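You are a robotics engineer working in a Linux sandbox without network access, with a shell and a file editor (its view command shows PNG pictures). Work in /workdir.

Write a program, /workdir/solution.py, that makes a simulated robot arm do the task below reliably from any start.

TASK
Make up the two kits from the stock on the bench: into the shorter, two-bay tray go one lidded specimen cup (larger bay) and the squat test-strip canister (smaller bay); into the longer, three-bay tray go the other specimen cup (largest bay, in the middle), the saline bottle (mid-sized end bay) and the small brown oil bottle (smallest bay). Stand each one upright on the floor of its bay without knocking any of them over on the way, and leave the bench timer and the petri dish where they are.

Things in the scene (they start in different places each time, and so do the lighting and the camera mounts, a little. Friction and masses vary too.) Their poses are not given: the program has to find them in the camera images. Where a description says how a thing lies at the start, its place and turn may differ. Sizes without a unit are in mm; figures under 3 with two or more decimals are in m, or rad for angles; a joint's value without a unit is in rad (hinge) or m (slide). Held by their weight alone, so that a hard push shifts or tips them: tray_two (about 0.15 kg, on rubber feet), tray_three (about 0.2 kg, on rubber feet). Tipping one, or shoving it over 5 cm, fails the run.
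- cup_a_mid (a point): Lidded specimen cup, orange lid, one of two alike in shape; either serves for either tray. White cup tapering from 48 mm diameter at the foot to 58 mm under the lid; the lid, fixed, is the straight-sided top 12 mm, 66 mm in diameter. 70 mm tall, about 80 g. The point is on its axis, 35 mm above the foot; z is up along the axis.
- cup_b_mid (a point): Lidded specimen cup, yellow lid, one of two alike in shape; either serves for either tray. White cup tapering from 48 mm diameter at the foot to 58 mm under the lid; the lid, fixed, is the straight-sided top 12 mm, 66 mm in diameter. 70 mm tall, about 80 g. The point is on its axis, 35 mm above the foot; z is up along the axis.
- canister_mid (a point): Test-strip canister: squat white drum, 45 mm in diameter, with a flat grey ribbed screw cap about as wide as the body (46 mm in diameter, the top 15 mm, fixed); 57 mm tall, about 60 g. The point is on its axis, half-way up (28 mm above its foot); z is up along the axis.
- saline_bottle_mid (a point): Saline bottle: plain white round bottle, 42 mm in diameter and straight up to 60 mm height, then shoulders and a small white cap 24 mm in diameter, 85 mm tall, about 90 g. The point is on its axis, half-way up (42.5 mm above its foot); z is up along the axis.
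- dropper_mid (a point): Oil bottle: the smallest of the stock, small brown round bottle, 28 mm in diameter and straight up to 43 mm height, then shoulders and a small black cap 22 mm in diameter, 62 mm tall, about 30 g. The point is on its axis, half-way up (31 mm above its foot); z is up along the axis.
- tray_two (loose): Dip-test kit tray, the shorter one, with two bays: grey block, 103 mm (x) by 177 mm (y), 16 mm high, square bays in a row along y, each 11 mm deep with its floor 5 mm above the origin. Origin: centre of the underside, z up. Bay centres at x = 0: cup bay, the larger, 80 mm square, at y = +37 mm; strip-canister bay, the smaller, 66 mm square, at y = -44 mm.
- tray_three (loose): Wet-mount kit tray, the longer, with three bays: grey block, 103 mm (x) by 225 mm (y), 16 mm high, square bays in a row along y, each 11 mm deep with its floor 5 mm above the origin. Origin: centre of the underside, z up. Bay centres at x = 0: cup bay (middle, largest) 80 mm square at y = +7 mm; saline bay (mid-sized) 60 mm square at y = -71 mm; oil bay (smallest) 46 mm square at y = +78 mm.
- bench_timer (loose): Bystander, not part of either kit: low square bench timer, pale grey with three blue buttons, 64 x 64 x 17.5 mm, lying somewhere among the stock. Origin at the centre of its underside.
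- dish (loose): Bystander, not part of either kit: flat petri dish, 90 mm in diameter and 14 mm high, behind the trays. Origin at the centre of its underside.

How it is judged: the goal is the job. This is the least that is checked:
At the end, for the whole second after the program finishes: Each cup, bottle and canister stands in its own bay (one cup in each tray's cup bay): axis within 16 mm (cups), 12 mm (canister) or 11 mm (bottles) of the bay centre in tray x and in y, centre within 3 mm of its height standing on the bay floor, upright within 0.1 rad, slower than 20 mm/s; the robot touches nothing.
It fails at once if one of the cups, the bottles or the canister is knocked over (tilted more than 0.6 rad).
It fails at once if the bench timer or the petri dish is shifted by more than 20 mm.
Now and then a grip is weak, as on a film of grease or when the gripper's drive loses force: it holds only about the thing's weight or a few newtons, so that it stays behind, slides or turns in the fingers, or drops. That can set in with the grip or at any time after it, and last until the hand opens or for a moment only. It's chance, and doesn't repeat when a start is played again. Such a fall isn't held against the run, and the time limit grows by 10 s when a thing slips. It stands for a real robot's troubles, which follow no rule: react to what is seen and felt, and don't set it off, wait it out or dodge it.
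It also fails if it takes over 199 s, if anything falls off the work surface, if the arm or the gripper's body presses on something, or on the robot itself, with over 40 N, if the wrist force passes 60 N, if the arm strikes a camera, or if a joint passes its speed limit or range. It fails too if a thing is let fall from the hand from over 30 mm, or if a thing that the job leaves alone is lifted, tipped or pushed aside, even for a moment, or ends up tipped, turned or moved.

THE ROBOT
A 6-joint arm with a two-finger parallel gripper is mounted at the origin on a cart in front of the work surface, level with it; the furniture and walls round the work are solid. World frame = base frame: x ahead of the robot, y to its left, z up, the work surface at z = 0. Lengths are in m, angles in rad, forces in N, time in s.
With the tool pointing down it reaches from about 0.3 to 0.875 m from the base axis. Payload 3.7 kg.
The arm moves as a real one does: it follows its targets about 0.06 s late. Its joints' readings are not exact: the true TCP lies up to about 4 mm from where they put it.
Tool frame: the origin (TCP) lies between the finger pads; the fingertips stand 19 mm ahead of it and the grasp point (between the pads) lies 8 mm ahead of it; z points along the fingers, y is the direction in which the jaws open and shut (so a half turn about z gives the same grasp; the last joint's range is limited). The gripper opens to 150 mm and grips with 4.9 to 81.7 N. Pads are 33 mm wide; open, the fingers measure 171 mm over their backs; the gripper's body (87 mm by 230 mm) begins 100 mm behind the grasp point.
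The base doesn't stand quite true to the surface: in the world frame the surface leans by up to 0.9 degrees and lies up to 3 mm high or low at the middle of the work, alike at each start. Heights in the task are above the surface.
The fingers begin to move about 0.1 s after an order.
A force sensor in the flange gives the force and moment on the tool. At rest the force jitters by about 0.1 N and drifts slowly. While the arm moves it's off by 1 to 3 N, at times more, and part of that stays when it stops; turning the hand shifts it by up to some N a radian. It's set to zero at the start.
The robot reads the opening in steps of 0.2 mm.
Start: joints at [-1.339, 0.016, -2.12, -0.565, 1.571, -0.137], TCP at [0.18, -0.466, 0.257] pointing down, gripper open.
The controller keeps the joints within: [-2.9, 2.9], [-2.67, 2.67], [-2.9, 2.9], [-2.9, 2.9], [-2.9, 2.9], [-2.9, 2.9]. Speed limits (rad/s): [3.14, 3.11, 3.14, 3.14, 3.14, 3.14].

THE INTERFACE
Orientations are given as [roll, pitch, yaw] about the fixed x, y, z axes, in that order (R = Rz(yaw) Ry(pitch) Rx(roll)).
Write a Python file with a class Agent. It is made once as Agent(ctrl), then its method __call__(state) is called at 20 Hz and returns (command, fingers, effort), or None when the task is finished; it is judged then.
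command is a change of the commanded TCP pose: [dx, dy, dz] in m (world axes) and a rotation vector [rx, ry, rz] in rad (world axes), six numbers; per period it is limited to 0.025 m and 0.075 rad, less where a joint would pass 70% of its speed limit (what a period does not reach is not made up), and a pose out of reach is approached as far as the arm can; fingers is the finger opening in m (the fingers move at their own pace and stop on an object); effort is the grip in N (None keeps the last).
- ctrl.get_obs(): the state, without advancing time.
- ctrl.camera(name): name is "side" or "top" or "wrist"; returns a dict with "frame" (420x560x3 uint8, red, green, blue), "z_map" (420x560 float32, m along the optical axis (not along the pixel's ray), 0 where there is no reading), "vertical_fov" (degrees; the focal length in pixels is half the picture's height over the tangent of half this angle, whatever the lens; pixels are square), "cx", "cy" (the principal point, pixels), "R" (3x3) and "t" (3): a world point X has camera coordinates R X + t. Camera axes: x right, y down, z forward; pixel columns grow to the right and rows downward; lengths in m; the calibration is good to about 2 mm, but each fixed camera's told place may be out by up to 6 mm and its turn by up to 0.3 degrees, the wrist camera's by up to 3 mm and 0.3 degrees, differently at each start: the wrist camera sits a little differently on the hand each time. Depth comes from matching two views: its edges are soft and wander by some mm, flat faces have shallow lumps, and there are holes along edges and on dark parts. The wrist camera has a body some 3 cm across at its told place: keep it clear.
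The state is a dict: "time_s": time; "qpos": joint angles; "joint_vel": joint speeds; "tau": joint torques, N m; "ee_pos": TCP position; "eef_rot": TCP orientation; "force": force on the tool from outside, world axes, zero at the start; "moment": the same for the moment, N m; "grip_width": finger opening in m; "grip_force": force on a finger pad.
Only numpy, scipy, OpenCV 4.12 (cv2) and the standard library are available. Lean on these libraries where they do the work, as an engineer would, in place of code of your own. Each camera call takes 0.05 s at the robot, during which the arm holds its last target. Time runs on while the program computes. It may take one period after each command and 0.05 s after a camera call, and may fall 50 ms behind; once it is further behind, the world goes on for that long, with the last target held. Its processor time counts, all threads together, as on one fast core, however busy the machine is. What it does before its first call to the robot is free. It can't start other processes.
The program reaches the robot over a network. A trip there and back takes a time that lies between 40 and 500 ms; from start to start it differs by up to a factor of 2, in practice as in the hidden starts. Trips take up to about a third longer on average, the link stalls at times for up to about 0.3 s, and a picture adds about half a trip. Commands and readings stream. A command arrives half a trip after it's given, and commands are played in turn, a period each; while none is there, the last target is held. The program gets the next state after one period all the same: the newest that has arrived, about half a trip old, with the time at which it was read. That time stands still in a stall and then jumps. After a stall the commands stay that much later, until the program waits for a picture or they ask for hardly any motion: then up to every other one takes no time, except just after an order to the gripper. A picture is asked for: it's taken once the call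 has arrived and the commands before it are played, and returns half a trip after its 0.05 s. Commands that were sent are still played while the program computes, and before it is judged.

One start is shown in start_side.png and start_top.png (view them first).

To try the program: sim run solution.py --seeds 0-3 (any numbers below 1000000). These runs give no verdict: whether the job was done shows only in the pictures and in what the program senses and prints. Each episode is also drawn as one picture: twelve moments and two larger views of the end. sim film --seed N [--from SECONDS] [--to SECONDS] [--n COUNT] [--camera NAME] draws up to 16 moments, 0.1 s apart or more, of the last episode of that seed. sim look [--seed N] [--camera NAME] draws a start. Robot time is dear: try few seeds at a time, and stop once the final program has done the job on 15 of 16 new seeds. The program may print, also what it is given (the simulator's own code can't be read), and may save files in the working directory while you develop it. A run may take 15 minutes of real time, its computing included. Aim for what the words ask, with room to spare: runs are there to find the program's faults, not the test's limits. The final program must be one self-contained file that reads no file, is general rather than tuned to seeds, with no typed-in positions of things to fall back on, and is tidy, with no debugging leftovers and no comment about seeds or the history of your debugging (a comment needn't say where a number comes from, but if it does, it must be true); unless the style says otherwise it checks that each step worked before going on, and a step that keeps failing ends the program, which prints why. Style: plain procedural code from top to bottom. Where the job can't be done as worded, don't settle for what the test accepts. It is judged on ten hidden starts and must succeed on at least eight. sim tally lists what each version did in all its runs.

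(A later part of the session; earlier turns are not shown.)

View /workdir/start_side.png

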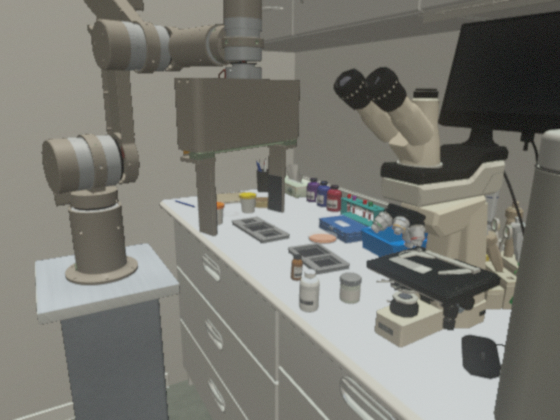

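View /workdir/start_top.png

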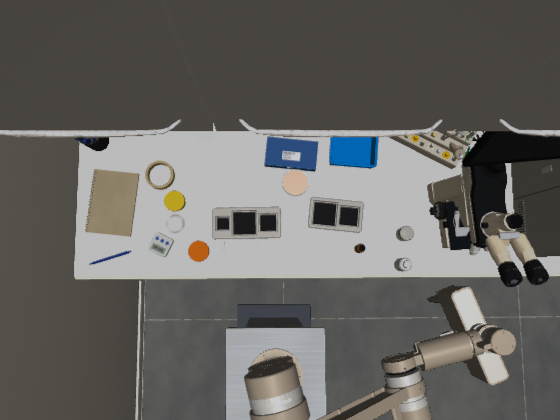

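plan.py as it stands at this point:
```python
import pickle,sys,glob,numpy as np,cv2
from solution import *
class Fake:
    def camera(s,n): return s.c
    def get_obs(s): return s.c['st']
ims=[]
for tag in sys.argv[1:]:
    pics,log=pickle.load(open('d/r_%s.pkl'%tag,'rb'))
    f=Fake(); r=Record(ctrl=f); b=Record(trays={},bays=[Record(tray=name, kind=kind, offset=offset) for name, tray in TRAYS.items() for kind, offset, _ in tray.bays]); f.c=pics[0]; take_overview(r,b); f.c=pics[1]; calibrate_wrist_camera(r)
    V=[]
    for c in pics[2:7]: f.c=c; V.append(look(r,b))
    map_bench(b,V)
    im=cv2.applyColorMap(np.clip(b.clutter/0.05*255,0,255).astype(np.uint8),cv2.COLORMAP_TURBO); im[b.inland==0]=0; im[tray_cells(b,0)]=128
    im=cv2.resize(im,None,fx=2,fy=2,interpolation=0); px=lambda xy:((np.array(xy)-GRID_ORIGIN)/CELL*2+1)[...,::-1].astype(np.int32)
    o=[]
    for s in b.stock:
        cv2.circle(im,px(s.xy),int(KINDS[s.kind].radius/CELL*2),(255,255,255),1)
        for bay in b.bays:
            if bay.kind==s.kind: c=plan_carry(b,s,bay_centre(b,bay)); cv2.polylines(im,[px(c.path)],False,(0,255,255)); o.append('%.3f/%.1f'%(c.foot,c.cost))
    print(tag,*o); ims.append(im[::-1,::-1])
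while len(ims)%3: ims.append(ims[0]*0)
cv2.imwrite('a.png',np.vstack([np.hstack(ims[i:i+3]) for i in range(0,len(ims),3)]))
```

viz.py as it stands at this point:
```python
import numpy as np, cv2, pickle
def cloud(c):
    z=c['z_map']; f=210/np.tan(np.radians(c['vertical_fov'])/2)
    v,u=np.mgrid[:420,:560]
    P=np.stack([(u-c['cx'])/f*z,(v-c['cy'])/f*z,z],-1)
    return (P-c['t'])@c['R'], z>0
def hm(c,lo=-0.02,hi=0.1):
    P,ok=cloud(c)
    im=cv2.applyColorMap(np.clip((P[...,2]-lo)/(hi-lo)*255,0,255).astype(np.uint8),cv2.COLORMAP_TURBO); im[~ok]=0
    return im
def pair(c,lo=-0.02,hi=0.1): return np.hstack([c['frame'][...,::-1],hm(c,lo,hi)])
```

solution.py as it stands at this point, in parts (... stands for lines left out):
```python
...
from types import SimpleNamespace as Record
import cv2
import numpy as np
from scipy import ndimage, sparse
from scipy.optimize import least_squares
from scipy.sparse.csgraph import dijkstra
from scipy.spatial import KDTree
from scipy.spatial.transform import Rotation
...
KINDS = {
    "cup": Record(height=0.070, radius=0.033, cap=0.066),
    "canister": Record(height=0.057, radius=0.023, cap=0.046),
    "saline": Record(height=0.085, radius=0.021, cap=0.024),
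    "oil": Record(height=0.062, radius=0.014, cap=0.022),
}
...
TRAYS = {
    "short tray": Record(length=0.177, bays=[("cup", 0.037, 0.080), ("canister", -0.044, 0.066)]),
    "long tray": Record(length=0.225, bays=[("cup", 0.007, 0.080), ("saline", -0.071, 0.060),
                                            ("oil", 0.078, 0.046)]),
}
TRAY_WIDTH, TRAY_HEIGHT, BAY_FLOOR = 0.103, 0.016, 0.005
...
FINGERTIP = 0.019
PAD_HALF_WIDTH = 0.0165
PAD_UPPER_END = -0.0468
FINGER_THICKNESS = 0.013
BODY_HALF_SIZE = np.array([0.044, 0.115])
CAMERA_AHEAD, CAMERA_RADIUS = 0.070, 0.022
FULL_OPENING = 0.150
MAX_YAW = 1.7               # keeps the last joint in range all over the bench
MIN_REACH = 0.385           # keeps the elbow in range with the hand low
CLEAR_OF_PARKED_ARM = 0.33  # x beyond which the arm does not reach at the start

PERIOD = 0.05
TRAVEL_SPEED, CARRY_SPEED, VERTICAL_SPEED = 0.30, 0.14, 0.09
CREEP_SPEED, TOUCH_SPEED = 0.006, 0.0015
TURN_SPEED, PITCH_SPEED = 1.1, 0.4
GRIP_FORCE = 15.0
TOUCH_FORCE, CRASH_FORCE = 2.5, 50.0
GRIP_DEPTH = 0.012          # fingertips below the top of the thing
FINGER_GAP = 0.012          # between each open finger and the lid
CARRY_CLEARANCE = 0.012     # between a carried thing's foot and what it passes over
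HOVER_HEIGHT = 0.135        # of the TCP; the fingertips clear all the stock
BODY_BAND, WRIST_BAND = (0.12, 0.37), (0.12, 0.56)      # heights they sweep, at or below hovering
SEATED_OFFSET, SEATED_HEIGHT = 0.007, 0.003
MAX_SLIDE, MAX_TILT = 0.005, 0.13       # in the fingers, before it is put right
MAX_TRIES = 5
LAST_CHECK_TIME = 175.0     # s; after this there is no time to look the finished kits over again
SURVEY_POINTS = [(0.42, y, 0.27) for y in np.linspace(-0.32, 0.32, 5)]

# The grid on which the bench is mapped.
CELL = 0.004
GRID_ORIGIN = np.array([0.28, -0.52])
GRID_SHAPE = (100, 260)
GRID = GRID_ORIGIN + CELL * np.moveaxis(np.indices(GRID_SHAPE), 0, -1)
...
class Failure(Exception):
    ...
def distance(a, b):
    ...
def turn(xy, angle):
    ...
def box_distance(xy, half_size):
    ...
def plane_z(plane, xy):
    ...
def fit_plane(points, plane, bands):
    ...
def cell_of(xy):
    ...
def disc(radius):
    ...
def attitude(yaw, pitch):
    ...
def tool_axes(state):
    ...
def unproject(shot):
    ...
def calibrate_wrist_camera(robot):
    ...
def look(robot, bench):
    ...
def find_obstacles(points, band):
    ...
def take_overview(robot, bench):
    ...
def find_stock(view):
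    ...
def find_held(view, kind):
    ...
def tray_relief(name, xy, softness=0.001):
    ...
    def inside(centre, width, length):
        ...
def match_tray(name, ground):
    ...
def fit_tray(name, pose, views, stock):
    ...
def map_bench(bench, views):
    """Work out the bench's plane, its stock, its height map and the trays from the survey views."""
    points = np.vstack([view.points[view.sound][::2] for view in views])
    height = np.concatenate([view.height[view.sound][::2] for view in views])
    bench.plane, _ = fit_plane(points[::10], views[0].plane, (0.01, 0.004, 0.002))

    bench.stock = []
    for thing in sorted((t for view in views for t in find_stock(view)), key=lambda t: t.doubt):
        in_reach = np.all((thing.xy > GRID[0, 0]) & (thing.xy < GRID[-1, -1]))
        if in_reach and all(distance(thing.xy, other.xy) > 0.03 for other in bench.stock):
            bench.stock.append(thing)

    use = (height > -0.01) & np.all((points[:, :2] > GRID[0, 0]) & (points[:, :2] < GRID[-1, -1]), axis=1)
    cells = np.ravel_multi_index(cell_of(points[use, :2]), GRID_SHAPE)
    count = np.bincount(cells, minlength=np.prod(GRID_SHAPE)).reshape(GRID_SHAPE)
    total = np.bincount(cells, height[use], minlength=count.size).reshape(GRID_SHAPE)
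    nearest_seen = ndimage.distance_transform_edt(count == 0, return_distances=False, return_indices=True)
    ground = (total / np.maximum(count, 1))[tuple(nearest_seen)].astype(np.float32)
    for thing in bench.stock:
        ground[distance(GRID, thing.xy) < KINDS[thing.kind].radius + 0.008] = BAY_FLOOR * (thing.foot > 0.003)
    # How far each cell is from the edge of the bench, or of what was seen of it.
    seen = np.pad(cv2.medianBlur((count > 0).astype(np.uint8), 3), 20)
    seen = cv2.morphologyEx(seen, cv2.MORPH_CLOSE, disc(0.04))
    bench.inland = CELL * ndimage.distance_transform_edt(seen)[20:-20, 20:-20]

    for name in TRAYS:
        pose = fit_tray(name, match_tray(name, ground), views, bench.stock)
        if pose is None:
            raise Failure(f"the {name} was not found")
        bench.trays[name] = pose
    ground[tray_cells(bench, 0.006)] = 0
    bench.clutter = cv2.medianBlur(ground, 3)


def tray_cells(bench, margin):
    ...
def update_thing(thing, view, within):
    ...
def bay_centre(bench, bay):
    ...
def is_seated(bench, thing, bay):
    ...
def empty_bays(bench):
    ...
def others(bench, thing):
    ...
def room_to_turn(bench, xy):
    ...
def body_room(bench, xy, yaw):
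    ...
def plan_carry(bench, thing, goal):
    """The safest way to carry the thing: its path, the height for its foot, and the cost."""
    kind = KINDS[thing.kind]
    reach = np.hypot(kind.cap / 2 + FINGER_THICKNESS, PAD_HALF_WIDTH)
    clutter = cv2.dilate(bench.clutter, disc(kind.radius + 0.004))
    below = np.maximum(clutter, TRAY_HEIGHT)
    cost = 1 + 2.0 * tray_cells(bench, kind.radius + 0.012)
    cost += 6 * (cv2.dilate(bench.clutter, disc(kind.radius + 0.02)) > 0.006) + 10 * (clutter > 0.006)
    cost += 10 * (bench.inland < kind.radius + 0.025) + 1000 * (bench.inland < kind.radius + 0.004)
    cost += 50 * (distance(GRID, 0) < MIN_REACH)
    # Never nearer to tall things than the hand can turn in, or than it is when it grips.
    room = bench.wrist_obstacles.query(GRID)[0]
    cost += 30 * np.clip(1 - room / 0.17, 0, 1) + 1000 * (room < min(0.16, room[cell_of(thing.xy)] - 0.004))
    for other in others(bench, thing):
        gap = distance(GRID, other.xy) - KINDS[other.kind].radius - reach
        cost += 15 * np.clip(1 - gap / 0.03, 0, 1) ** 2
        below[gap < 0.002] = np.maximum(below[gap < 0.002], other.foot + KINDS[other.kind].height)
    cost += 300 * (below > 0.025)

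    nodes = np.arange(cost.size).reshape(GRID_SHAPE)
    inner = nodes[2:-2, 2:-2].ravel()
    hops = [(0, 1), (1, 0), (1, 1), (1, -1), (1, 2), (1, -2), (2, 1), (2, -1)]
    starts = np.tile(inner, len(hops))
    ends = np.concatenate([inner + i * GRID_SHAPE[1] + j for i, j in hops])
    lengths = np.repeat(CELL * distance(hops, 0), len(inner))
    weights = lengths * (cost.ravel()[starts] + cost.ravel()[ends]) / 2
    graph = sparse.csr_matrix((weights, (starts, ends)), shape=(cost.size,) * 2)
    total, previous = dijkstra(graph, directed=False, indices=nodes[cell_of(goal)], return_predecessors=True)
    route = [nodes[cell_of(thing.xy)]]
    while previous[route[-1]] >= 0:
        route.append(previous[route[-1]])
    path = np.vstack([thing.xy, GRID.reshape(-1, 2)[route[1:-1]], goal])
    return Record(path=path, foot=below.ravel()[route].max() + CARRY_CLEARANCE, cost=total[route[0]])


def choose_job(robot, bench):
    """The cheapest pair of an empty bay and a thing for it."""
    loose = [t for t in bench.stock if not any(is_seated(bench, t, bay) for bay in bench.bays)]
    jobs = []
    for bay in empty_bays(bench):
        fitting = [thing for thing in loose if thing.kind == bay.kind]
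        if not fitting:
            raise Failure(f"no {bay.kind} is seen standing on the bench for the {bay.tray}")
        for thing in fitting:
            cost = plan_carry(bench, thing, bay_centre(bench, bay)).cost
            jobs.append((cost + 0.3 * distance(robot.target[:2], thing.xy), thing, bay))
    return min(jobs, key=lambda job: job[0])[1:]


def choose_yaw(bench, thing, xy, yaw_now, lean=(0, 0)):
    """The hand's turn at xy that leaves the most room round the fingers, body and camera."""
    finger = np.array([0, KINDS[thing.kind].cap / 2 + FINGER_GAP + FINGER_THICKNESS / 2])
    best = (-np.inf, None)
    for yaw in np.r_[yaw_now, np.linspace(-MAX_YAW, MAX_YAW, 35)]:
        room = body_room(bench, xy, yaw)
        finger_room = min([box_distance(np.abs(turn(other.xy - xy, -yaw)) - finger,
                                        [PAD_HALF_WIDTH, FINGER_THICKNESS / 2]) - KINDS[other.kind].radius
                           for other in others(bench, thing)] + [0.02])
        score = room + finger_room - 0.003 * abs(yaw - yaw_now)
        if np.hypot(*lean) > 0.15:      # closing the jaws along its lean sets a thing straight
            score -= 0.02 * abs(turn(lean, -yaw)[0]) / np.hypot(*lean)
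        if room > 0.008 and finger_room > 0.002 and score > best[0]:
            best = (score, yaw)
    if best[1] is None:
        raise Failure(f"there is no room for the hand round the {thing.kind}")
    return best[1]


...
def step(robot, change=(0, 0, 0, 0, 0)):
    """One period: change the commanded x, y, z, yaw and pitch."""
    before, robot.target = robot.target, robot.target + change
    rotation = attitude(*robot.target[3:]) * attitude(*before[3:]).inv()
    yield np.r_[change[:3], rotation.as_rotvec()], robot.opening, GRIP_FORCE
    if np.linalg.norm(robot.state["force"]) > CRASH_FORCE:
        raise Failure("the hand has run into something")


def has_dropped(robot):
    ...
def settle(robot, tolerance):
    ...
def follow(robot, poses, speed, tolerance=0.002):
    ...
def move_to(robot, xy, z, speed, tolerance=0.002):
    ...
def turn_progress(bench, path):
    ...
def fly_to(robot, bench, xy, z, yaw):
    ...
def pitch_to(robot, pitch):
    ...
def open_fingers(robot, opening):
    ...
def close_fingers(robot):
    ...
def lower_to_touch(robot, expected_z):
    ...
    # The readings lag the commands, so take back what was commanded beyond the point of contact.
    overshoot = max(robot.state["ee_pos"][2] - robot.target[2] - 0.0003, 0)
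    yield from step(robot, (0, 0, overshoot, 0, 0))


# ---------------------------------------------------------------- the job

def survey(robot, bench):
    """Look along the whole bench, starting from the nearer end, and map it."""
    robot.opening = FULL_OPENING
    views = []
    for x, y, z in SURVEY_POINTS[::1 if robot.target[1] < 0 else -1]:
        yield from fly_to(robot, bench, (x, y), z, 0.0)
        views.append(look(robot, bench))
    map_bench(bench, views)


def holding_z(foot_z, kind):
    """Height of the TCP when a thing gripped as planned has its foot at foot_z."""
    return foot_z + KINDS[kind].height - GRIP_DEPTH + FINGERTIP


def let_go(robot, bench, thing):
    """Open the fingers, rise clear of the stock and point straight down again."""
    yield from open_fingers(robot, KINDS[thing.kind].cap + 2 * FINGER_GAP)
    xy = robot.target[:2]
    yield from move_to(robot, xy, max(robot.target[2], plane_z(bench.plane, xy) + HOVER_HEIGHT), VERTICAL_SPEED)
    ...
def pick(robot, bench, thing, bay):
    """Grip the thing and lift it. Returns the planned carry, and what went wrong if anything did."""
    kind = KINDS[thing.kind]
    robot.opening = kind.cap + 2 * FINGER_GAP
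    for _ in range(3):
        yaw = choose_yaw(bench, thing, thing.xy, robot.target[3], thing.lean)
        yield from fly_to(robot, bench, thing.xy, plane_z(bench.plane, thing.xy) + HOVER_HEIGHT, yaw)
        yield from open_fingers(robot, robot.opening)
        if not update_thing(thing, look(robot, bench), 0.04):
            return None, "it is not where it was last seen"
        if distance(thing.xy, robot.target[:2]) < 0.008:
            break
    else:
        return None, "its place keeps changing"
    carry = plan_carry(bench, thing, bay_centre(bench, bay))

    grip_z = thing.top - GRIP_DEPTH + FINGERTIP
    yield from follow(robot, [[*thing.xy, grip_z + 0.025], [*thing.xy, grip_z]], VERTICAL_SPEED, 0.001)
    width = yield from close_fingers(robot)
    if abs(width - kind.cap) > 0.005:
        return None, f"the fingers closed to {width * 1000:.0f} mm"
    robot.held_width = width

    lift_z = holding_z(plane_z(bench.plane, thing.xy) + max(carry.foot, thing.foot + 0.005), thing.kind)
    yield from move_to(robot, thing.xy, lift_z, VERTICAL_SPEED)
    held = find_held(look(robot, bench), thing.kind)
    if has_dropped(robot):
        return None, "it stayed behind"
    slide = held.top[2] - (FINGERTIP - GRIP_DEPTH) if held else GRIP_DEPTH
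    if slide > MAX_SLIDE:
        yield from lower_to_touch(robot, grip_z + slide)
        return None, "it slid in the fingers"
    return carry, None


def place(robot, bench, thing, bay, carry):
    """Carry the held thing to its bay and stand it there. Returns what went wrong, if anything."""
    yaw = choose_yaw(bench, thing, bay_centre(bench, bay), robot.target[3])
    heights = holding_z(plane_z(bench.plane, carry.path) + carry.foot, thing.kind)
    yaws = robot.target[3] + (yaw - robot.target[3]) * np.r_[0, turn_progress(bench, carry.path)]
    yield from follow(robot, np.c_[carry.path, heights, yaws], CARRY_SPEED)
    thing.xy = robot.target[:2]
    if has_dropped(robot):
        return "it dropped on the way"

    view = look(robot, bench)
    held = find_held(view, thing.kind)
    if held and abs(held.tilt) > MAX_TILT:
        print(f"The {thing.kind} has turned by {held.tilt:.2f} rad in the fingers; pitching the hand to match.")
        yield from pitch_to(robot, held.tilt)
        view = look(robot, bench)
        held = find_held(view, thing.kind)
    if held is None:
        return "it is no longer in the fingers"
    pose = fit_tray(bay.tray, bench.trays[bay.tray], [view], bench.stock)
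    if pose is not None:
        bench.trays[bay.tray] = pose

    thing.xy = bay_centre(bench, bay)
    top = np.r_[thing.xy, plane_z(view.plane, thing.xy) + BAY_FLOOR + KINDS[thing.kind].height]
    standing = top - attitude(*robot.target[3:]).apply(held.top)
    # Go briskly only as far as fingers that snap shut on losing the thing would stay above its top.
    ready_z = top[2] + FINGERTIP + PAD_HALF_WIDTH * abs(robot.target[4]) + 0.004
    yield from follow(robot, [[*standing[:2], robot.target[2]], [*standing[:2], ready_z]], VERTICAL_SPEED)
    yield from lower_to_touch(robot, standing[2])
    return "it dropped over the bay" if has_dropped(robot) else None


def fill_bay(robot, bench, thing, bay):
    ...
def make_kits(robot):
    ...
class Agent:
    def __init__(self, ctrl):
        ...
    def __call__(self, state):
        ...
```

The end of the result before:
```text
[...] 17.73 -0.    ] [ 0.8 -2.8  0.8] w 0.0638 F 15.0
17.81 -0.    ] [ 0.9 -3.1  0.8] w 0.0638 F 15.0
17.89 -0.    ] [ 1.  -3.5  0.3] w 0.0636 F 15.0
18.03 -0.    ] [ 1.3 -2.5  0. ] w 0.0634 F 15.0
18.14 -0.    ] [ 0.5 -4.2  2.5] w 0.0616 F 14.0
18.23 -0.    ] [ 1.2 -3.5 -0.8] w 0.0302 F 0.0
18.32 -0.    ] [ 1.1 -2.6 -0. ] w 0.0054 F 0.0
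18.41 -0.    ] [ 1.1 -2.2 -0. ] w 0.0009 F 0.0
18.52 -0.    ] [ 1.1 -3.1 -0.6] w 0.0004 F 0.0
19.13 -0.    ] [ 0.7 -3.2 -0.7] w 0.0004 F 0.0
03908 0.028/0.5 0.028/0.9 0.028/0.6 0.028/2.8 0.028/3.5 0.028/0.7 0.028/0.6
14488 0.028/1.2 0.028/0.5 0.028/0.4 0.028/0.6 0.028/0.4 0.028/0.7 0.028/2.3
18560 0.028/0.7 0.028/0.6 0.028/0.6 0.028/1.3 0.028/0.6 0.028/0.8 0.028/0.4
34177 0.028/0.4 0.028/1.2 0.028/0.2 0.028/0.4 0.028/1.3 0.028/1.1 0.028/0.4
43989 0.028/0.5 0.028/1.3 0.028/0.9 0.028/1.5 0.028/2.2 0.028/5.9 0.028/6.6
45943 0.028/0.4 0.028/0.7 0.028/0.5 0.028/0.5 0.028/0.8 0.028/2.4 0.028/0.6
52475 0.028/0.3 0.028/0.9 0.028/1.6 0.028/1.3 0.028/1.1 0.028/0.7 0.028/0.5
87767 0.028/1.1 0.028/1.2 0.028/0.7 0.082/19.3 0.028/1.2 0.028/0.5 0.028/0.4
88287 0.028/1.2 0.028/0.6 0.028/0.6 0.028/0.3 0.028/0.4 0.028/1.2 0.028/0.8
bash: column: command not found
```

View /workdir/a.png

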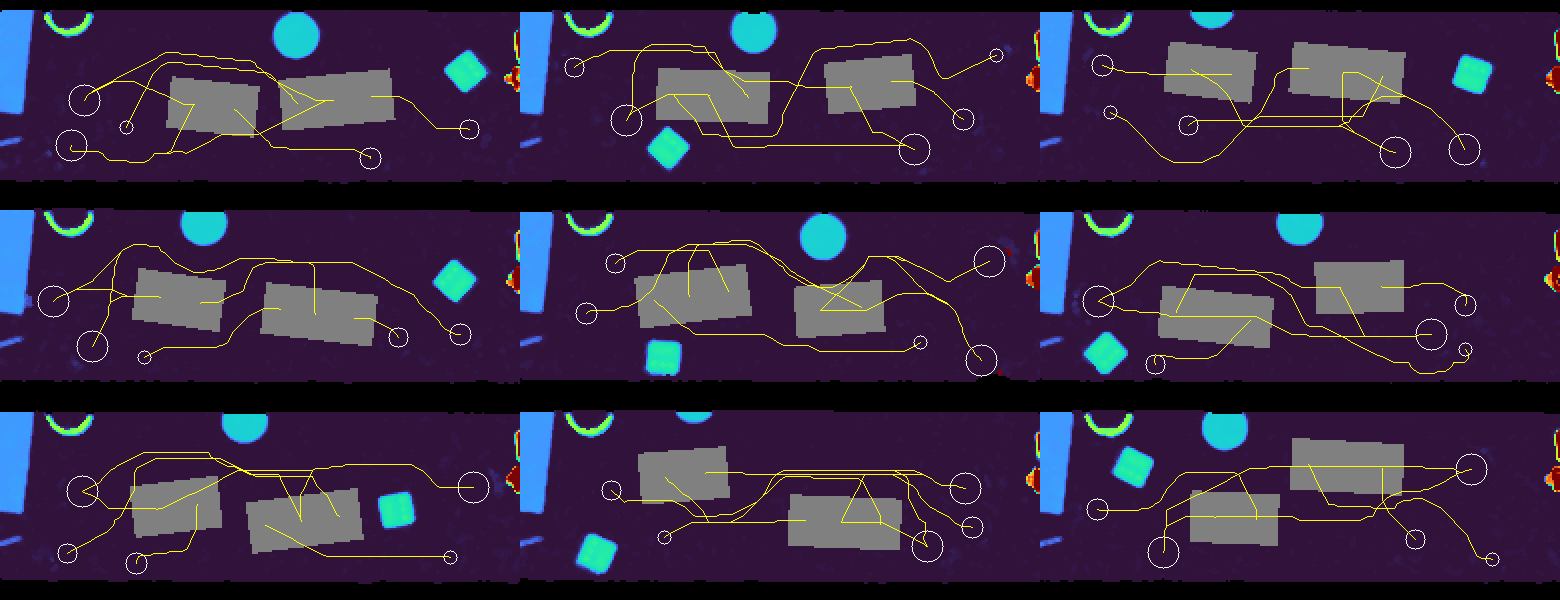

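```bash
cd /workdir; python3 - <<'E'
s=open('solution.py').read()
def rep(a,b,n=1):
    global s
    assert s.count(a)==n,(a,s.count(a))
    s=s.replace(a,b)
def between(a,b,new):
    global s
    i=s.index(a); j=s.index(b,i); s=s[:i]+new+s[j:]
rep('''    cells = np.ravel_multi_index(cell_of(points[use, :2]), GRID_SHAPE)
''','''    points, height = points[use, :2], height[use]
    for thing in bench.stock:       # the stock moves, so it is left out of the height map
        own = (distance(points, thing.xy) < KINDS[thing.kind].radius + 0.012) & (height > TRAY_HEIGHT + 0.004)
        height[own] = 0
    cells = np.ravel_multi_index(cell_of(points), GRID_SHAPE)
''')
rep("np.bincount(cells, height[use],","np.bincount(cells, height,")
rep('''    for thing in bench.stock:
        ground[distance(GRID, thing.xy) < KINDS[thing.kind].radius + 0.008] = BAY_FLOOR * (thing.foot > 0.003)
''','''    for thing in bench.stock:
        ground[distance(GRID, thing.xy) < KINDS[thing.kind].radius + 0.004] = BAY_FLOOR * (thing.foot > 0.003)
''')
rep("cost = 1 + 2.0 * tray_cells","cost = 1 + 3.0 * tray_cells")
rep("10 * (bench.inland < kind.radius + 0.025)","10 * (bench.inland < kind.radius + 0.03)")
open('solution.py','w').write(s)
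E
T=$(ls d | grep r_ | cut -c3-7); python3 plan.py $T; python3 an.py $T | grep held | tr -d '[]' | awk '{printf "%s %s %s | ", substr($3,1,3),$(NF-2),$NF}'; cat >> plan.py <<'E'
E
python3 - <<'E'
import sys; sys.argv=['x','87767']
exec(open('/workdir/plan.py').read().split('while len')[0])
for s in b.stock: print(s.kind,s.xy)
for bay in b.bays: print(bay,bay_centre(b,bay))
E
```

```text
03908 0.028/0.6 0.028/1.1 0.028/0.7 0.028/3.1 0.028/4.0 0.028/0.8 0.028/0.7
14488 0.028/1.5 0.028/0.6 0.028/0.4 0.028/0.7 0.028/0.5 0.028/0.9 0.028/2.4
18560 0.028/0.8 0.028/0.7 0.028/0.8 0.028/1.6 0.028/0.8 0.028/1.0 0.028/0.5
34177 0.028/0.5 0.028/1.5 0.028/0.3 0.028/0.5 0.028/1.5 0.028/1.2 0.028/0.5
43989 0.028/0.5 0.028/1.6 0.028/1.1 0.028/1.6 0.028/2.5 0.028/6.0 0.028/6.9
45943 0.028/0.5 0.028/0.8 0.028/0.6 0.028/0.6 0.028/1.0 0.028/2.7 0.028/1.0
52475 0.028/0.4 0.028/1.0 0.028/1.8 0.028/1.4 0.028/1.3 0.028/0.8 0.028/0.7
87767 0.028/1.4 0.028/1.3 0.028/0.8 0.082/19.3 0.028/1.4 0.028/0.7 0.028/0.5
88287 0.028/1.5 0.028/0.8 0.028/0.7 0.028/0.4 0.028/0.5 0.028/1.5 0.028/0.9
cup 0.0119 0.0077 | cup 0.0118 0.007 | oil 0.0123 -0.0125 | oil 0.012 -0.0278 | can 0.012 0.007 | can 0.0118 0.0078 | sal 0.0123 0.0186 | sal 0.0123 0.0293 | cup 0.0108 0.0338 | cup 0.0105 0.0335 | cup 0.0124 -0.0074 | cup 0.0121 -0.0069 | can 0.0124 -0.0018 | can 0.0119 0.0002 | cup 0.0122 -0.0194 | cup 0.012 -0.0198 | sal 0.0127 -0.0273 | sal 0.0123 -0.0133 | oil 0.0127 0.0636 | oil 0.0124 0.0673 | cup 0.0121 0.0091 | cup 0.012 0.01 | can 0.0123 0.0074 | can 0.0124 0.004 | sal 0.0123 0.0214 | sal 0.0122 0.0228 | oil 0.0129 -0.0227 | oil 0.0126 -0.013 | cup 0.0123 0.0072 | cup 0.012 0.0082 | cup 0.012 0.0023 | cup 0.0119 0.001 | sal 0.0122 0.0009 | sal 0.012 0.0095 | oil 0.0123 -0.026 | oil 0.0118 -0.0671 | can 0.0123 0.0213 | can 0.012 0.0201 | cup 0.0124 0.0103 | cup 0.0121 0.0108 | oil 0.0122 -0.0125 | oil 0.0122 -0.0244 | oil 0.0123 0.0423 | oil 0.0122 0.0326 | can 0.0121 0.0032 | can 0.0122 0.0004 | cup 0.0123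 -0.0102 | cup 0.012 -0.0106 | cup 0.0122 -0.0007 | cup 0.0093 0.8885 | oil 0.0121 0.0039 | oil 0.012 0.0123 | can 0.012 0.0022 | can 0.012 0.0028 | cup 0.0121 -0.0036 | cup 0.0119 -0.0045 | cup 0.0121 0.0118 | cup 0.0121 0.0123 | oil 0.0122 0.0282 | oil 0.012 0.0343 | cup 0.0121 0.0158 | cup 0.0121 0.0161 | can 0.012 0.0054 | can 0.0119 0.0074 | oil 0.0123 -0.0435 | oil 0.0124 -0.0399 | oil 0.012 0.0149 | oil 0.012 0.004 | cup 0.0121 0.0289 | cup 0.0122 0.0288 | oil 0.0124 0.0479 | oil 0.012 0.0305 | cup 0.012 -0.0203 | cup 0.0116 -0.0202 | sal 0.0122 -0.003 | sal 0.0121 -0.0096 | can 0.0123 0.0081 | can 0.012 0.0065 | cup 0.0122 -0.0239 | cup 0.0122 -0.0229 | cup 0.0118 0.0209 | cup 0.0116 0.0226 | sal 0.0122 0.012 | sal 0.0118 0.0254 | oil 0.0121 0.0366 | oil 0.012 0.041 | can 0.0121 0.0021 | can 0.0121 -0.0026 | cup 0.0122 -0.0231 | cup 0.012 -0.0227 | 87767 0.028/1.4 0.028/1.3 0.028/0.8 0.082/19.3 0.028/1.4 0.028/0.7 0.028/0.5
saline [0.49675122 0.33556268]
cup [ 0.50165851 -0.37270749]
canister [ 0.42255054 -0.3873002 ]
cup [ 0.38500836 -0.29609323]
oil [0.40322665 0.22842177]
namespace(tray='short tray', kind='cup', offset=0.037) [0.52375221 0.22736769]
namespace(tray='short tray', kind='canister', offset=-0.044) [0.53038116 0.1466394 ]
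namespace(tray='long tray', kind='cup', offset=0.007) [ 0.43312158 -0.12445924]
namespace(tray='long tray', kind='saline', offset=-0.071) [ 0.42977235 -0.2023873 ]
namespace(tray='long tray', kind='oil', offset=0.078) [ 0.43617024 -0.05352472]
```

```bash
cd /workdir; cat > inject.py <<'E'


# ---- test harness: lets go of the load at a given distance from the bay, or grips it askew
_place,_step,_close,_pick=place,step,close_fingers,pick
_I=Record(goal=None,n=0,left=0,done=set(),tilt=0,rng=None)
def place(robot,bench,thing,bay,carry):
    key=(bay.tray,bay.kind)
    if _I.rng is None: _I.rng=np.random.default_rng(int(thing.xy[1]*1e5)%1000)
    if key not in _I.done and not _I.tilt and robot.state['time_s']<125:
        _I.done.add(key); _I.goal=carry.path[-1]; _I.d=_I.rng.uniform(*DROP)
    if _I.tilt:
        _I.done.add(key); yield from pitch_to(robot,0.0); _I.tilt=0
    return (yield from _place(robot,bench,thing,bay,carry))
def step(robot,change=(0,0,0,0,0)):
    if _I.goal is not None and distance(robot.target[:2],_I.goal)<_I.d:
        print('INJECT drop at',round(_I.d,3),'t',robot.state['time_s']); _I.goal=None; _I.left=4; _I.w=robot.held_width+0.006
    if _I.left: _I.left-=1; robot.opening=_I.w if _I.left else 0.0
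    yield from _step(robot,change)
def close_fingers(robot):
    _I.n+=1
    if _I.n in TILTS:
        _I.tilt=TILTS[_I.n]; print('INJECT tilt',_I.tilt)
        yield from follow(robot,[[*robot.target[:2],robot.target[2]+0.002,robot.target[3],_I.tilt]],0.05)
    return (yield from _close(robot))
E
(cat solution.py inject.py; echo "DROP=(0.01,0.11); TILTS={1:0.3}"; cat tail.py) > inj.py; time sim run inj.py --seeds 9,12,13,14
```

```text
seed 9: ran (91.07 s, 4.4 s of it while the program computed)
  peaks (forces smoothed over 0.04 s; joint_speed as a share of its limit): {'wrist_N': 27.18, 'joint_speed': 0.31}
  printed:
    INJECT tilt 0.3
    The saline has turned by 0.26 rad in the fingers; pitching the hand to match.
     31.9 s  saline into the long tray: done
    INJECT drop at 0.103 t 41.6417
     52.7 s  oil into the long tray: it dropped on the way
     68.3 s  oil into the long tray: done
    INJECT drop at 0.067 t 77.5667
     88.5 s  canister into the short tray: it dropped on the way
    Stopped: no canister is seen standing on the bench for the short tray.
    tag 43989
seed 12: ran (58.83 s, 4.08 s of it while the program computed)
  peaks (forces smoothed over 0.04 s; joint_speed as a share of its limit): {'wrist_N': 8.14, 'joint_speed': 0.44}
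  printed:
    INJECT tilt 0.3
    The oil has turned by 0.30 rad in the fingers; pitching the hand to match.
     35.3 s  oil into the long tray: done
    INJECT drop at 0.049 t 43.7583
     56.0 s  canister into the short tray: it dropped on the way
    Stopped: no canister is seen standing on the bench for the short tray.
    tag 13816
seed 13: ran (88.16 s, 4.34 s of it while the program computed)
  peaks (forces smoothed over 0.04 s; joint_speed as a share of its limit): {'wrist_N': 6.74, 'joint_speed': 0.44}
  printed:
    INJECT tilt 0.3
    The saline has turned by 0.26 rad in the fingers; pitching the hand to match.
     37.8 s  saline into the long tray: done
    INJECT drop at 0.035 t 46.9917
     50.3 s  cup into the short tray: it dropped on the way
     63.3 s  cup into the short tray: done
    INJECT drop at 0.042 t 72.5
     85.4 s  cup into the long tray: it dropped on the way
    Stopped: no cup is seen standing on the bench for the long tray.
    tag 36122
seed 14: ran (67.19 s, 3.1 s of it while the program computed)
  peaks (forces smoothed over 0.04 s; joint_speed as a share of its limit): {'wrist_N': 6.16, 'joint_speed': 0.43}
  printed:
    INJECT tilt 0.3
    The canister has turned by 0.30 rad in the fingers; pitching the hand to match.
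     34.3 s  canister into the short tray: done
    INJECT drop at 0.015 t 41.7667
     45.2 s  cup into the long tray: done
    INJECT drop at 0.024 t 53.7333
     64.9 s  oil into the long tray: it dropped on the way
    Stopped: no oil is seen standing on the bench for the long tray.
    tag 09197
seed 9 drawn, picture: /workdir/pics/film_20_9.png
seed 12 drawn, picture: /workdir/pics/film_20_12.png
seed 13 drawn, picture: /workdir/pics/film_20_13.png
seed 14 drawn, picture: /workdir/pics/film_20_14.png
4 run

real	2m47.993s
user	0m0.035s
sys	0m0.008s
```

```bash
cd /workdir; python3 - <<'E'
from viz import *
R=[]
for tag,t in(('43989',41.7),('43989',77.6),('13816',43.8),('36122',72.5),('09197',53.8)):
    pics,log=pickle.load(open('d/r_%s.pkl'%tag,'rb'))
    w=[p for p in pics if p['st']['time_s']>t]
    R.append(np.hstack([pair(w[0])[:330],w[3]['frame'][:330,:,::-1]]))
cv2.imwrite('a.png',np.vstack(R))
E
sim film --seed 12 --from 43.7 --to 45.2 --n 16 --camera wrist
```

View /workdir/a.png

```text
picture: /workdir/pics/part_1_12.png
```

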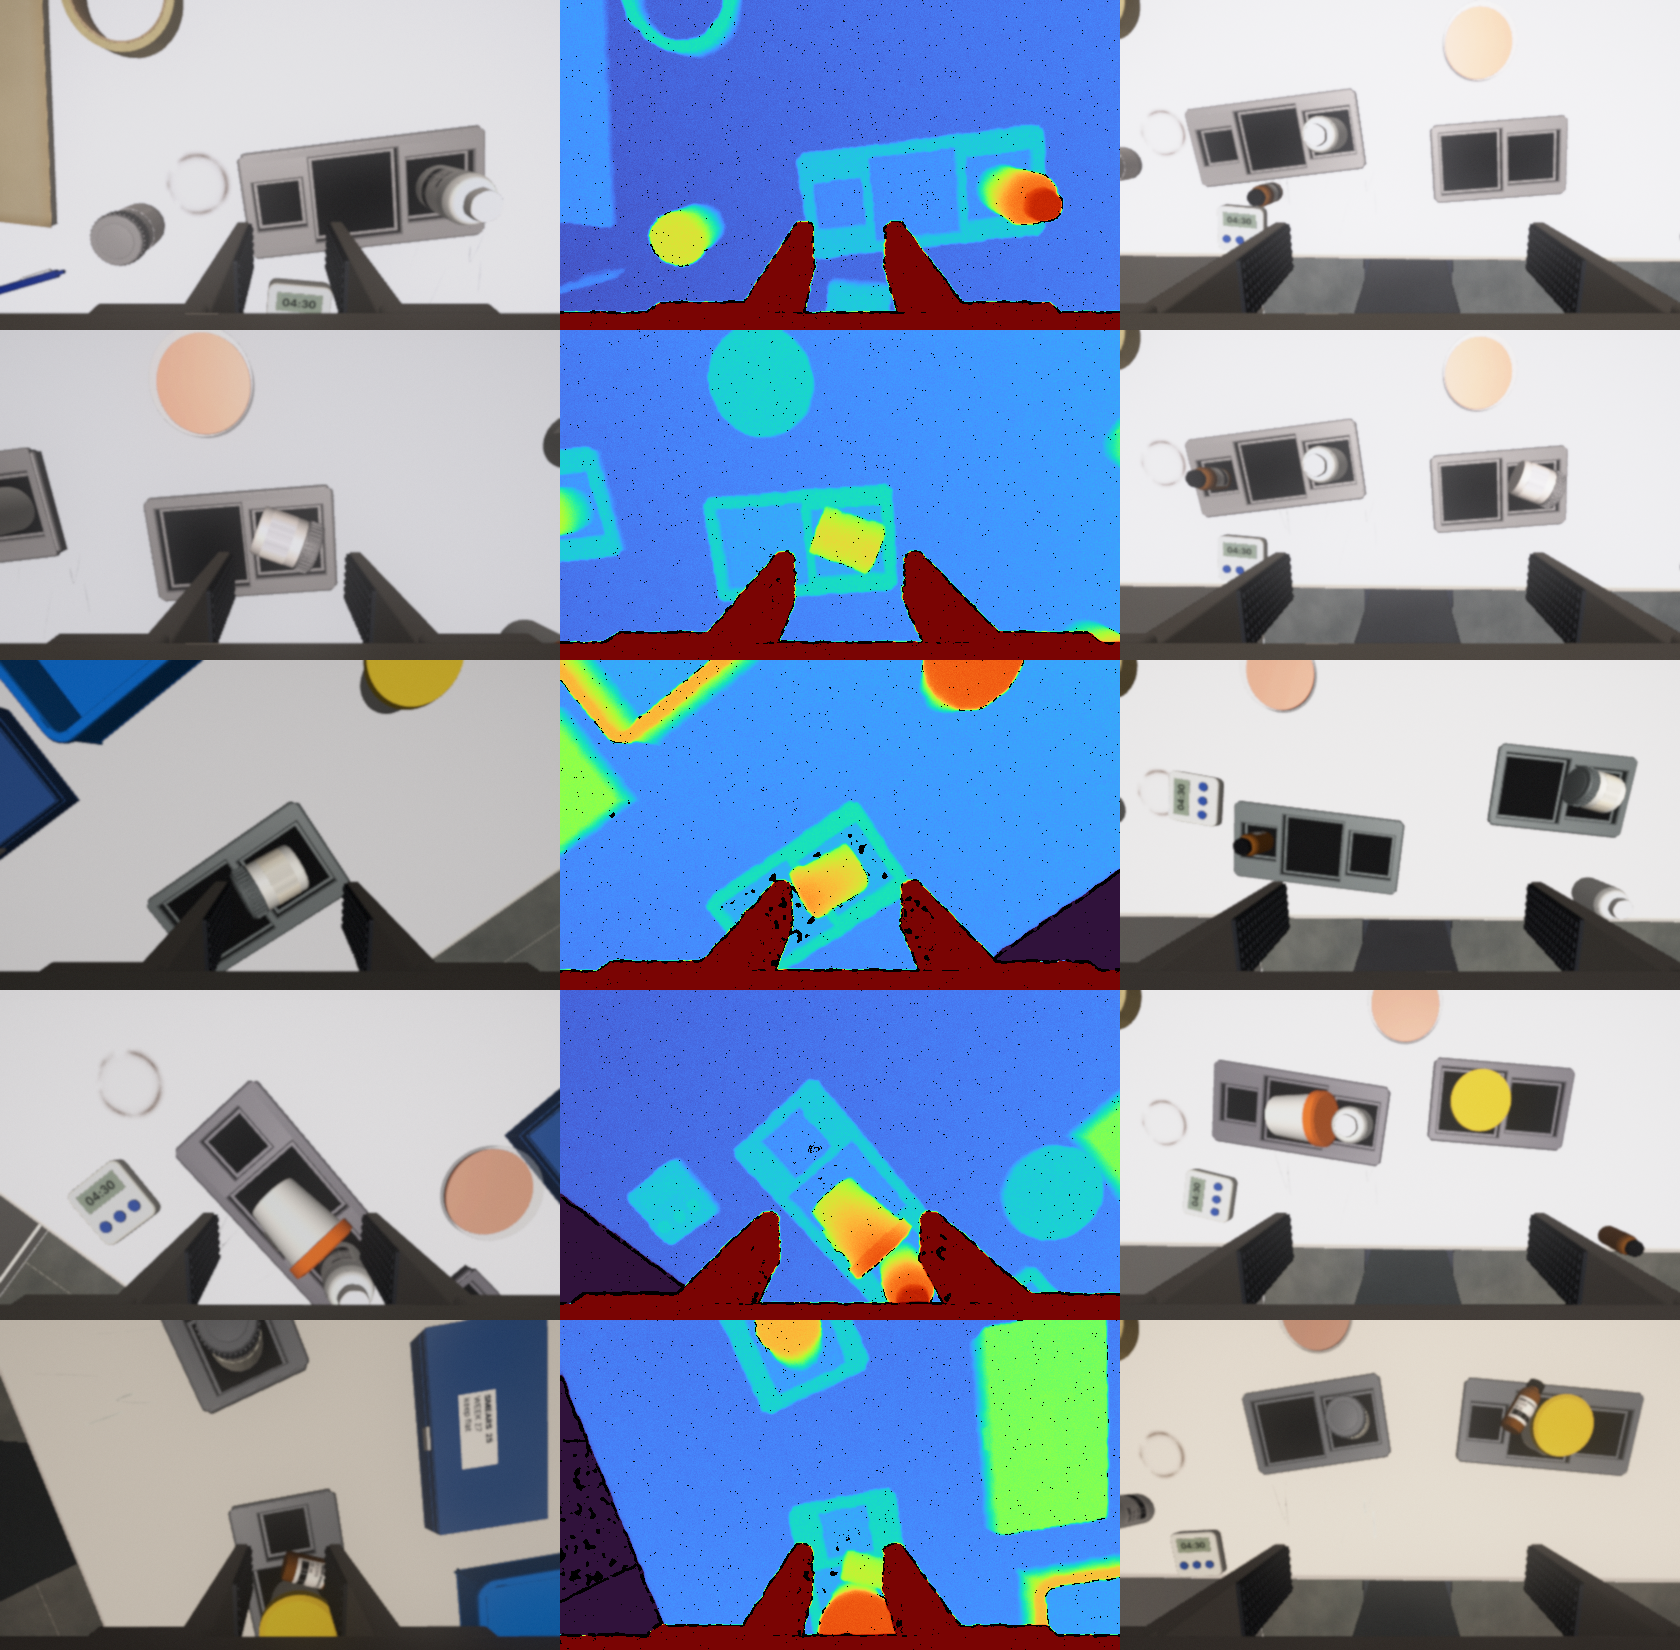

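```bash
cd /workdir; python3 an.py 43989 36122 | cut -c1-110 | grep -v "^ *[4-9].\.. see [os]"; python3 - <<'E'
s=open('solution.py').read()
def rep(a,b,n=1):
    global s
    assert s.count(a)==n,(a,s.count(a))
    s=s.replace(a,b)
def between(a,b,new):
    global s
    i=s.index(a); j=s.index(b,i); s=s[:i]+new+s[j:]
rep("    ground[tray_cells(bench, 0.006)] = 0\n","    ground[tray_cells(bench, 0.006) & (ground < TRAY_HEIGHT + 0.006)] = 0\n")
between("def choose_job","def choose_yaw",'''def missing_kinds(bench):
    """The kinds of which fewer are seen standing than the kits need."""
    return [kind for kind in KINDS
            if sum(thing.kind == kind for thing in bench.stock) < sum(bay.kind == kind for bay in bench.bays)]


def choose_job(robot, bench):
    """The cheapest pair of a loose thing and an empty bay for it."""
    loose = [t for t in bench.stock if not any(is_seated(bench, t, bay) for bay in bench.bays)]
    jobs = [(thing, bay) for bay in empty_bays(bench) for thing in loose if thing.kind == bay.kind]
    costs = [plan_carry(bench, thing, bay_centre(bench, bay)).cost + 0.3 * distance(robot.target[:2], thing.xy)
             for thing, bay in jobs]
    return jobs[np.argmin(costs)]


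''')
between("def survey(","def holding_z",'''def survey(robot, bench):
    """Look along the whole bench from its nearer end and map it; twice, if any stock is not found."""
    robot.opening = FULL_OPENING
    for _ in range(2):
        views = []
        for x, y, z in SURVEY_POINTS[::1 if robot.target[1] < 0 else -1]:
            yield from fly_to(robot, bench, (x, y), z, 0.0)
            views.append(look(robot, bench))
        map_bench(bench, views)
        if not missing_kinds(bench):
            return
    raise Failure(f"not found standing on the bench: {', '.join(missing_kinds(bench))}")


''')
rep("LAST_CHECK_TIME = 175.0","LAST_CHECK_TIME = 165.0")
rep('''    robot.target = robot.target''','''XX''',0)
rep('''        raise Failure("the hand has run into something")
''','''        raise Failure("the hand has run into something")
    if robot.held_width is not None and not has_dropped(robot):
        robot.last_held_at = robot.state["ee_pos"][:2]
''')
rep('''    thing.xy = robot.target[:2]
    if has_dropped(robot):
        return "it dropped on the way"''','''    thing.xy = robot.last_held_at
    if has_dropped(robot):
        return "it dropped on the way"''')
rep("    robot.held_width = width\n","    robot.held_width, robot.last_held_at = width, thing.xy\n")
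rep('''    view = look(robot, bench)
    if not update_thing(thing, view, 0.04):
''','''    if distance(thing.xy, robot.target[:2]) > 0.015:
        yield from move_to(robot, thing.xy, robot.target[2], TRAVEL_SPEED)
    if not update_thing(thing, look(robot, bench), 0.04):
''')
rep("CRASH_FORCE = 2.5, 50.0","CRASH_FORCE = 2.5, 45.0")
open('solution.py','w').write(s)
E
(cat solution.py inject.py; echo "DROP=(0.13,0.2); TILTS={3:-0.3}"; cat tail.py) > inj.py; time sim run inj.py --seeds 9,15,16
```

```text
== 43989
  13.3 see saline [0.0006 0.0004] foot -0.0004 [ 0.023  -0.0073] None
  17.8 held oil w 0.0226 F 14.9 [ 0.0102 -0.0032  0.2773]
  22.2 held oil w 0.0226 F 14.9 [ 0.0103 -0.0032  0.2617]
  24.0 held oil w 0.0226 F 14.9 [ 0.0101 -0.0031  0.2805]
  31.9 see saline [-0.0039  0.0007] foot 0.0050 [-0.0077 -0.0148] (array([-0.0026,  0.0008]), array([-0.0009, 
  34.4 see oil [-0.0006 -0.0006] foot -0.0003 [-0.0712  0.0245] None
  38.0 held oil w 0.0202 F 15.0 [ 0.0119 -0.0003  0.0336]
  46.3 see canister [0.0328 0.0665] foot -0.0005 [-0.0004  0.003 ] None
  51.2 see cup [-0.0599 -0.2465] foot 0.0003 [-0.0231 -0.014 ] None
  52.7 see cup [-0.0629 -0.0848] foot 0.0002 [-0.0143 -0.0223] None
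  59.9 held oil w 0.0202 F 15.0 [0.0122 0.0004 0.0496]
  61.6 held oil w 0.0202 F 15.0 [ 0.012  -0.0004  0.038 ]
  69.7 see canister [-0.0005  0.0004] foot -0.0007 [-0.0081 -0.0009] None
  73.2 held canister w 0.0454 F 15.0 [0.0121 0.0004 0.0039]
  80.6 nothing
  82.3 see cup [-0.0633 -0.0854] foot 0.0002 [-0.0068 -0.0192] None
  83.8 see cup [-0.0593 -0.2462] foot 0.0003 [-0.0087 -0.0149] None
  force 28.7-28.9 [-1.2 -0.3  6.9] w 0.0226 z 0.0978
  force 66.2-66.3 [-0.2 -0.2  6.1] w 0.0202 z 0.0701
  force 78.0-78.3 [ 5.8  7.7 26.2] w 0.0454 z 0.0973
[1.3388 0.7046 2.6901 1.8539 1.5795 0.7808]
== 36122
  16.1 see saline [0.0009 0.0009] foot -0.0005 [0.007  0.0106] None
  21.3 held oil w 0.0228 F 14.9 [ 0.0109 -0.0033  0.2755]
  26.8 held oil w 0.0228 F 14.9 [ 0.0104 -0.0034  0.2658]
  28.8 held oil w 0.0228 F 14.9 [ 0.0103 -0.0035  0.2705]
  37.8 see saline [-0.0037 -0.    ] foot 0.0049 [ 0.0251 -0.0053] (array([-0.0022, -0.0006]), array([-0.0008, 
  40.7 see cup [0.0002 0.0007] foot 0.0002 [-0.0062  0.018 ] None
  44.5 held cup w 0.0640 F 14.9 [0.0121 0.0001 0.0027]
  50.3 see cup [-0.0128  0.0004] foot 0.0056 [-0.006   0.0203] (array([-0.0116, -0.0012]), array([-0.001 ,  0.
  51.8 see cup [-0.0004 -0.0002] foot 0.0056 [-0.005   0.0179] (array([-0.0121, -0.0015]), array([-0.0009,  0.
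  55.6 held cup w 0.0640 F 14.9 [ 0.0121  0.0007 -0.0005]
  56.9 held cup w 0.0640 F 14.9 [ 0.012   0.0008 -0.0001]
  63.3 see cup [0.0003 0.0006] foot 0.0056 [-0.0053  0.0176] (array([-0.0006,  0.0005]), array([-0.001 ,  0.00
  66.6 see cup [-0.0007  0.0015] foot 0.0001 [ 0.0049 -0.0143] None
  70.5 held cup w 0.0638 F 14.9 [ 0.0123  0.0002 -0.0044]
  75.9 nothing
  83.5 see cup [0.098  0.0794] foot 0.0056 [-0.0007  0.0212] (array([-0.0017, -0.0011]), array([0.0002, 0.0002
  force 33.9-34.2 [-0.9 -0.2  7.4] w 0.0228 z 0.0982
  force 39.6-39.6 [-0.5 -4.8 -0.8] w 0.0901 z 0.1399
  force 61.1-61.3 [-1.9  1.6  6.9] w 0.064 z 0.0836
[1.3388 0.7206 2.5805 1.8774 1.5721 0.7808]
seed 9: stopped at 146.67 s: the program stopped with an error, or used up its computing time (146.67 s, 4.28 s of it while the program computed)
  peaks (forces smoothed over 0.04 s; joint_speed as a share of its limit): {'wrist_N': 10.57, 'joint_speed': 0.42}
  printed:
    Traceback (most recent call last):
      File "/workdir/inj.py", line 751, in __call__
        _pk.dump((s.k.pics,s.log),open('/workdir/d/r_%s.pkl'%tag,'wb'))
        ~~~~~~~~^^^^^^^^^^^^^^^^^^^^^^^^^^^^^^^^^^^^^^^^^^^^^^^^^^^^^^^
    OSError: [Errno 27] File too large
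    INJECT drop at 0.137 t 17.8083
     21.4 s  saline into the long tray: it dropped on the way
     34.2 s  saline into the long tray: done
    INJECT tilt -0.3
    The oil has turned by -0.26 rad in the fingers; pitching the hand to match.
     57.9 s  oil into the long tray: done
    INJECT drop at 0.191 t 66.575
     70.8 s  canister into the short tray: it dropped on the way
     84.9 s  canister into the short tray: done
    INJECT drop at 0.172 t 93.15
     97.2 s  cup into the short tray: it dropped on the way
    110.5 s  cup into the short tray: done
    INJECT drop at 0.167 t 120.5
    124.5 s  cup into the long tray: it dropped on the way
    138.1 s  cup into the long tray: done
    Both kits are made up.
    tag 43989
seed 15: stopped at 152.47 s: the program stopped with an error, or used up its computing time (152.47 s, 3.11 s of it while the program computed)
  peaks (forces smoothed over 0.04 s; joint_speed as a share of its limit): {'wrist_N': 11.26, 'joint_speed': 0.3}
  printed:
    Traceback (most recent call last):
      File "/workdir/inj.py", line 751, in __call__
        _pk.dump((s.k.pics,s.log),open('/workdir/d/r_%s.pkl'%tag,'wb'))
        ~~~~~~~~^^^^^^^^^^^^^^^^^^^^^^^^^^^^^^^^^^^^^^^^^^^^^^^^^^^^^^^
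    OSError: [Errno 27] File too large
    INJECT drop at 0.161 t 19.7167
     24.0 s  saline into the long tray: it dropped on the way
     38.2 s  saline into the long tray: done
    INJECT tilt -0.3
    The oil has turned by -0.25 rad in the fingers; pitching the hand to match.
     60.8 s  oil into the long tray: done
    INJECT drop at 0.144 t 68.1083
     72.7 s  cup into the short tray: it dropped on the way
     87.1 s  cup into the short tray: done
    INJECT drop at 0.161 t 94.1417
     99.3 s  canister into the short tray: it dropped on the way
    115.2 s  canister into the short tray: done
    INJECT drop at 0.166 t 122.9
    127.5 s  cup into the long tray: it dropped on the way
    142.4 s  cup into the long tray: done
    Both kits are made up.
    tag 68990
seed 16: stopped at 134.53 s: the program stopped with an error, or used up its computing time (134.53 s, 2.96 s of it while the program computed)
  peaks (forces smoothed over 0.04 s; joint_speed as a share of its limit): {'wrist_N': 7.02, 'joint_speed': 0.51}
  printed:
    Traceback (most recent call last):
      File "/workdir/inj.py", line 751, in __call__
        _pk.dump((s.k.pics,s.log),open('/workdir/d/r_%s.pkl'%tag,'wb'))
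        ~~~~~~~~^^^^^^^^^^^^^^^^^^^^^^^^^^^^^^^^^^^^^^^^^^^^^^^^^^^^^^^
    OSError: [Errno 27] File too large
    INJECT drop at 0.186 t 17.1667
     21.0 s  oil into the long tray: it dropped on the way
     34.6 s  oil into the long tray: done
    INJECT tilt -0.3
    The canister has turned by -0.29 rad in the fingers; pitching the hand to match.
     56.4 s  canister into the short tray: done
    INJECT drop at 0.187 t 61.2333
     65.2 s  cup into the short tray: it dropped on the way
     78.1 s  cup into the short tray: done
    INJECT drop at 0.166 t 84.775
     89.0 s  cup into the long tray: it dropped on the way
    101.9 s  cup into the long tray: done
    INJECT drop at 0.15 t 109.3667
    113.1 s  saline into the long tray: it dropped on the way
    125.9 s  saline into the long tray: done
    Both kits are made up.
    tag 00678
seed 9 drawn, picture: /workdir/pics/film_23_9.png
seed 15 drawn, picture: /workdir/pics/film_23_15.png
seed 16 drawn, picture: /workdir/pics/film_23_16.png
3 run

real	4m23.702s
user	0m0.037s
sys	0m0.012s
```

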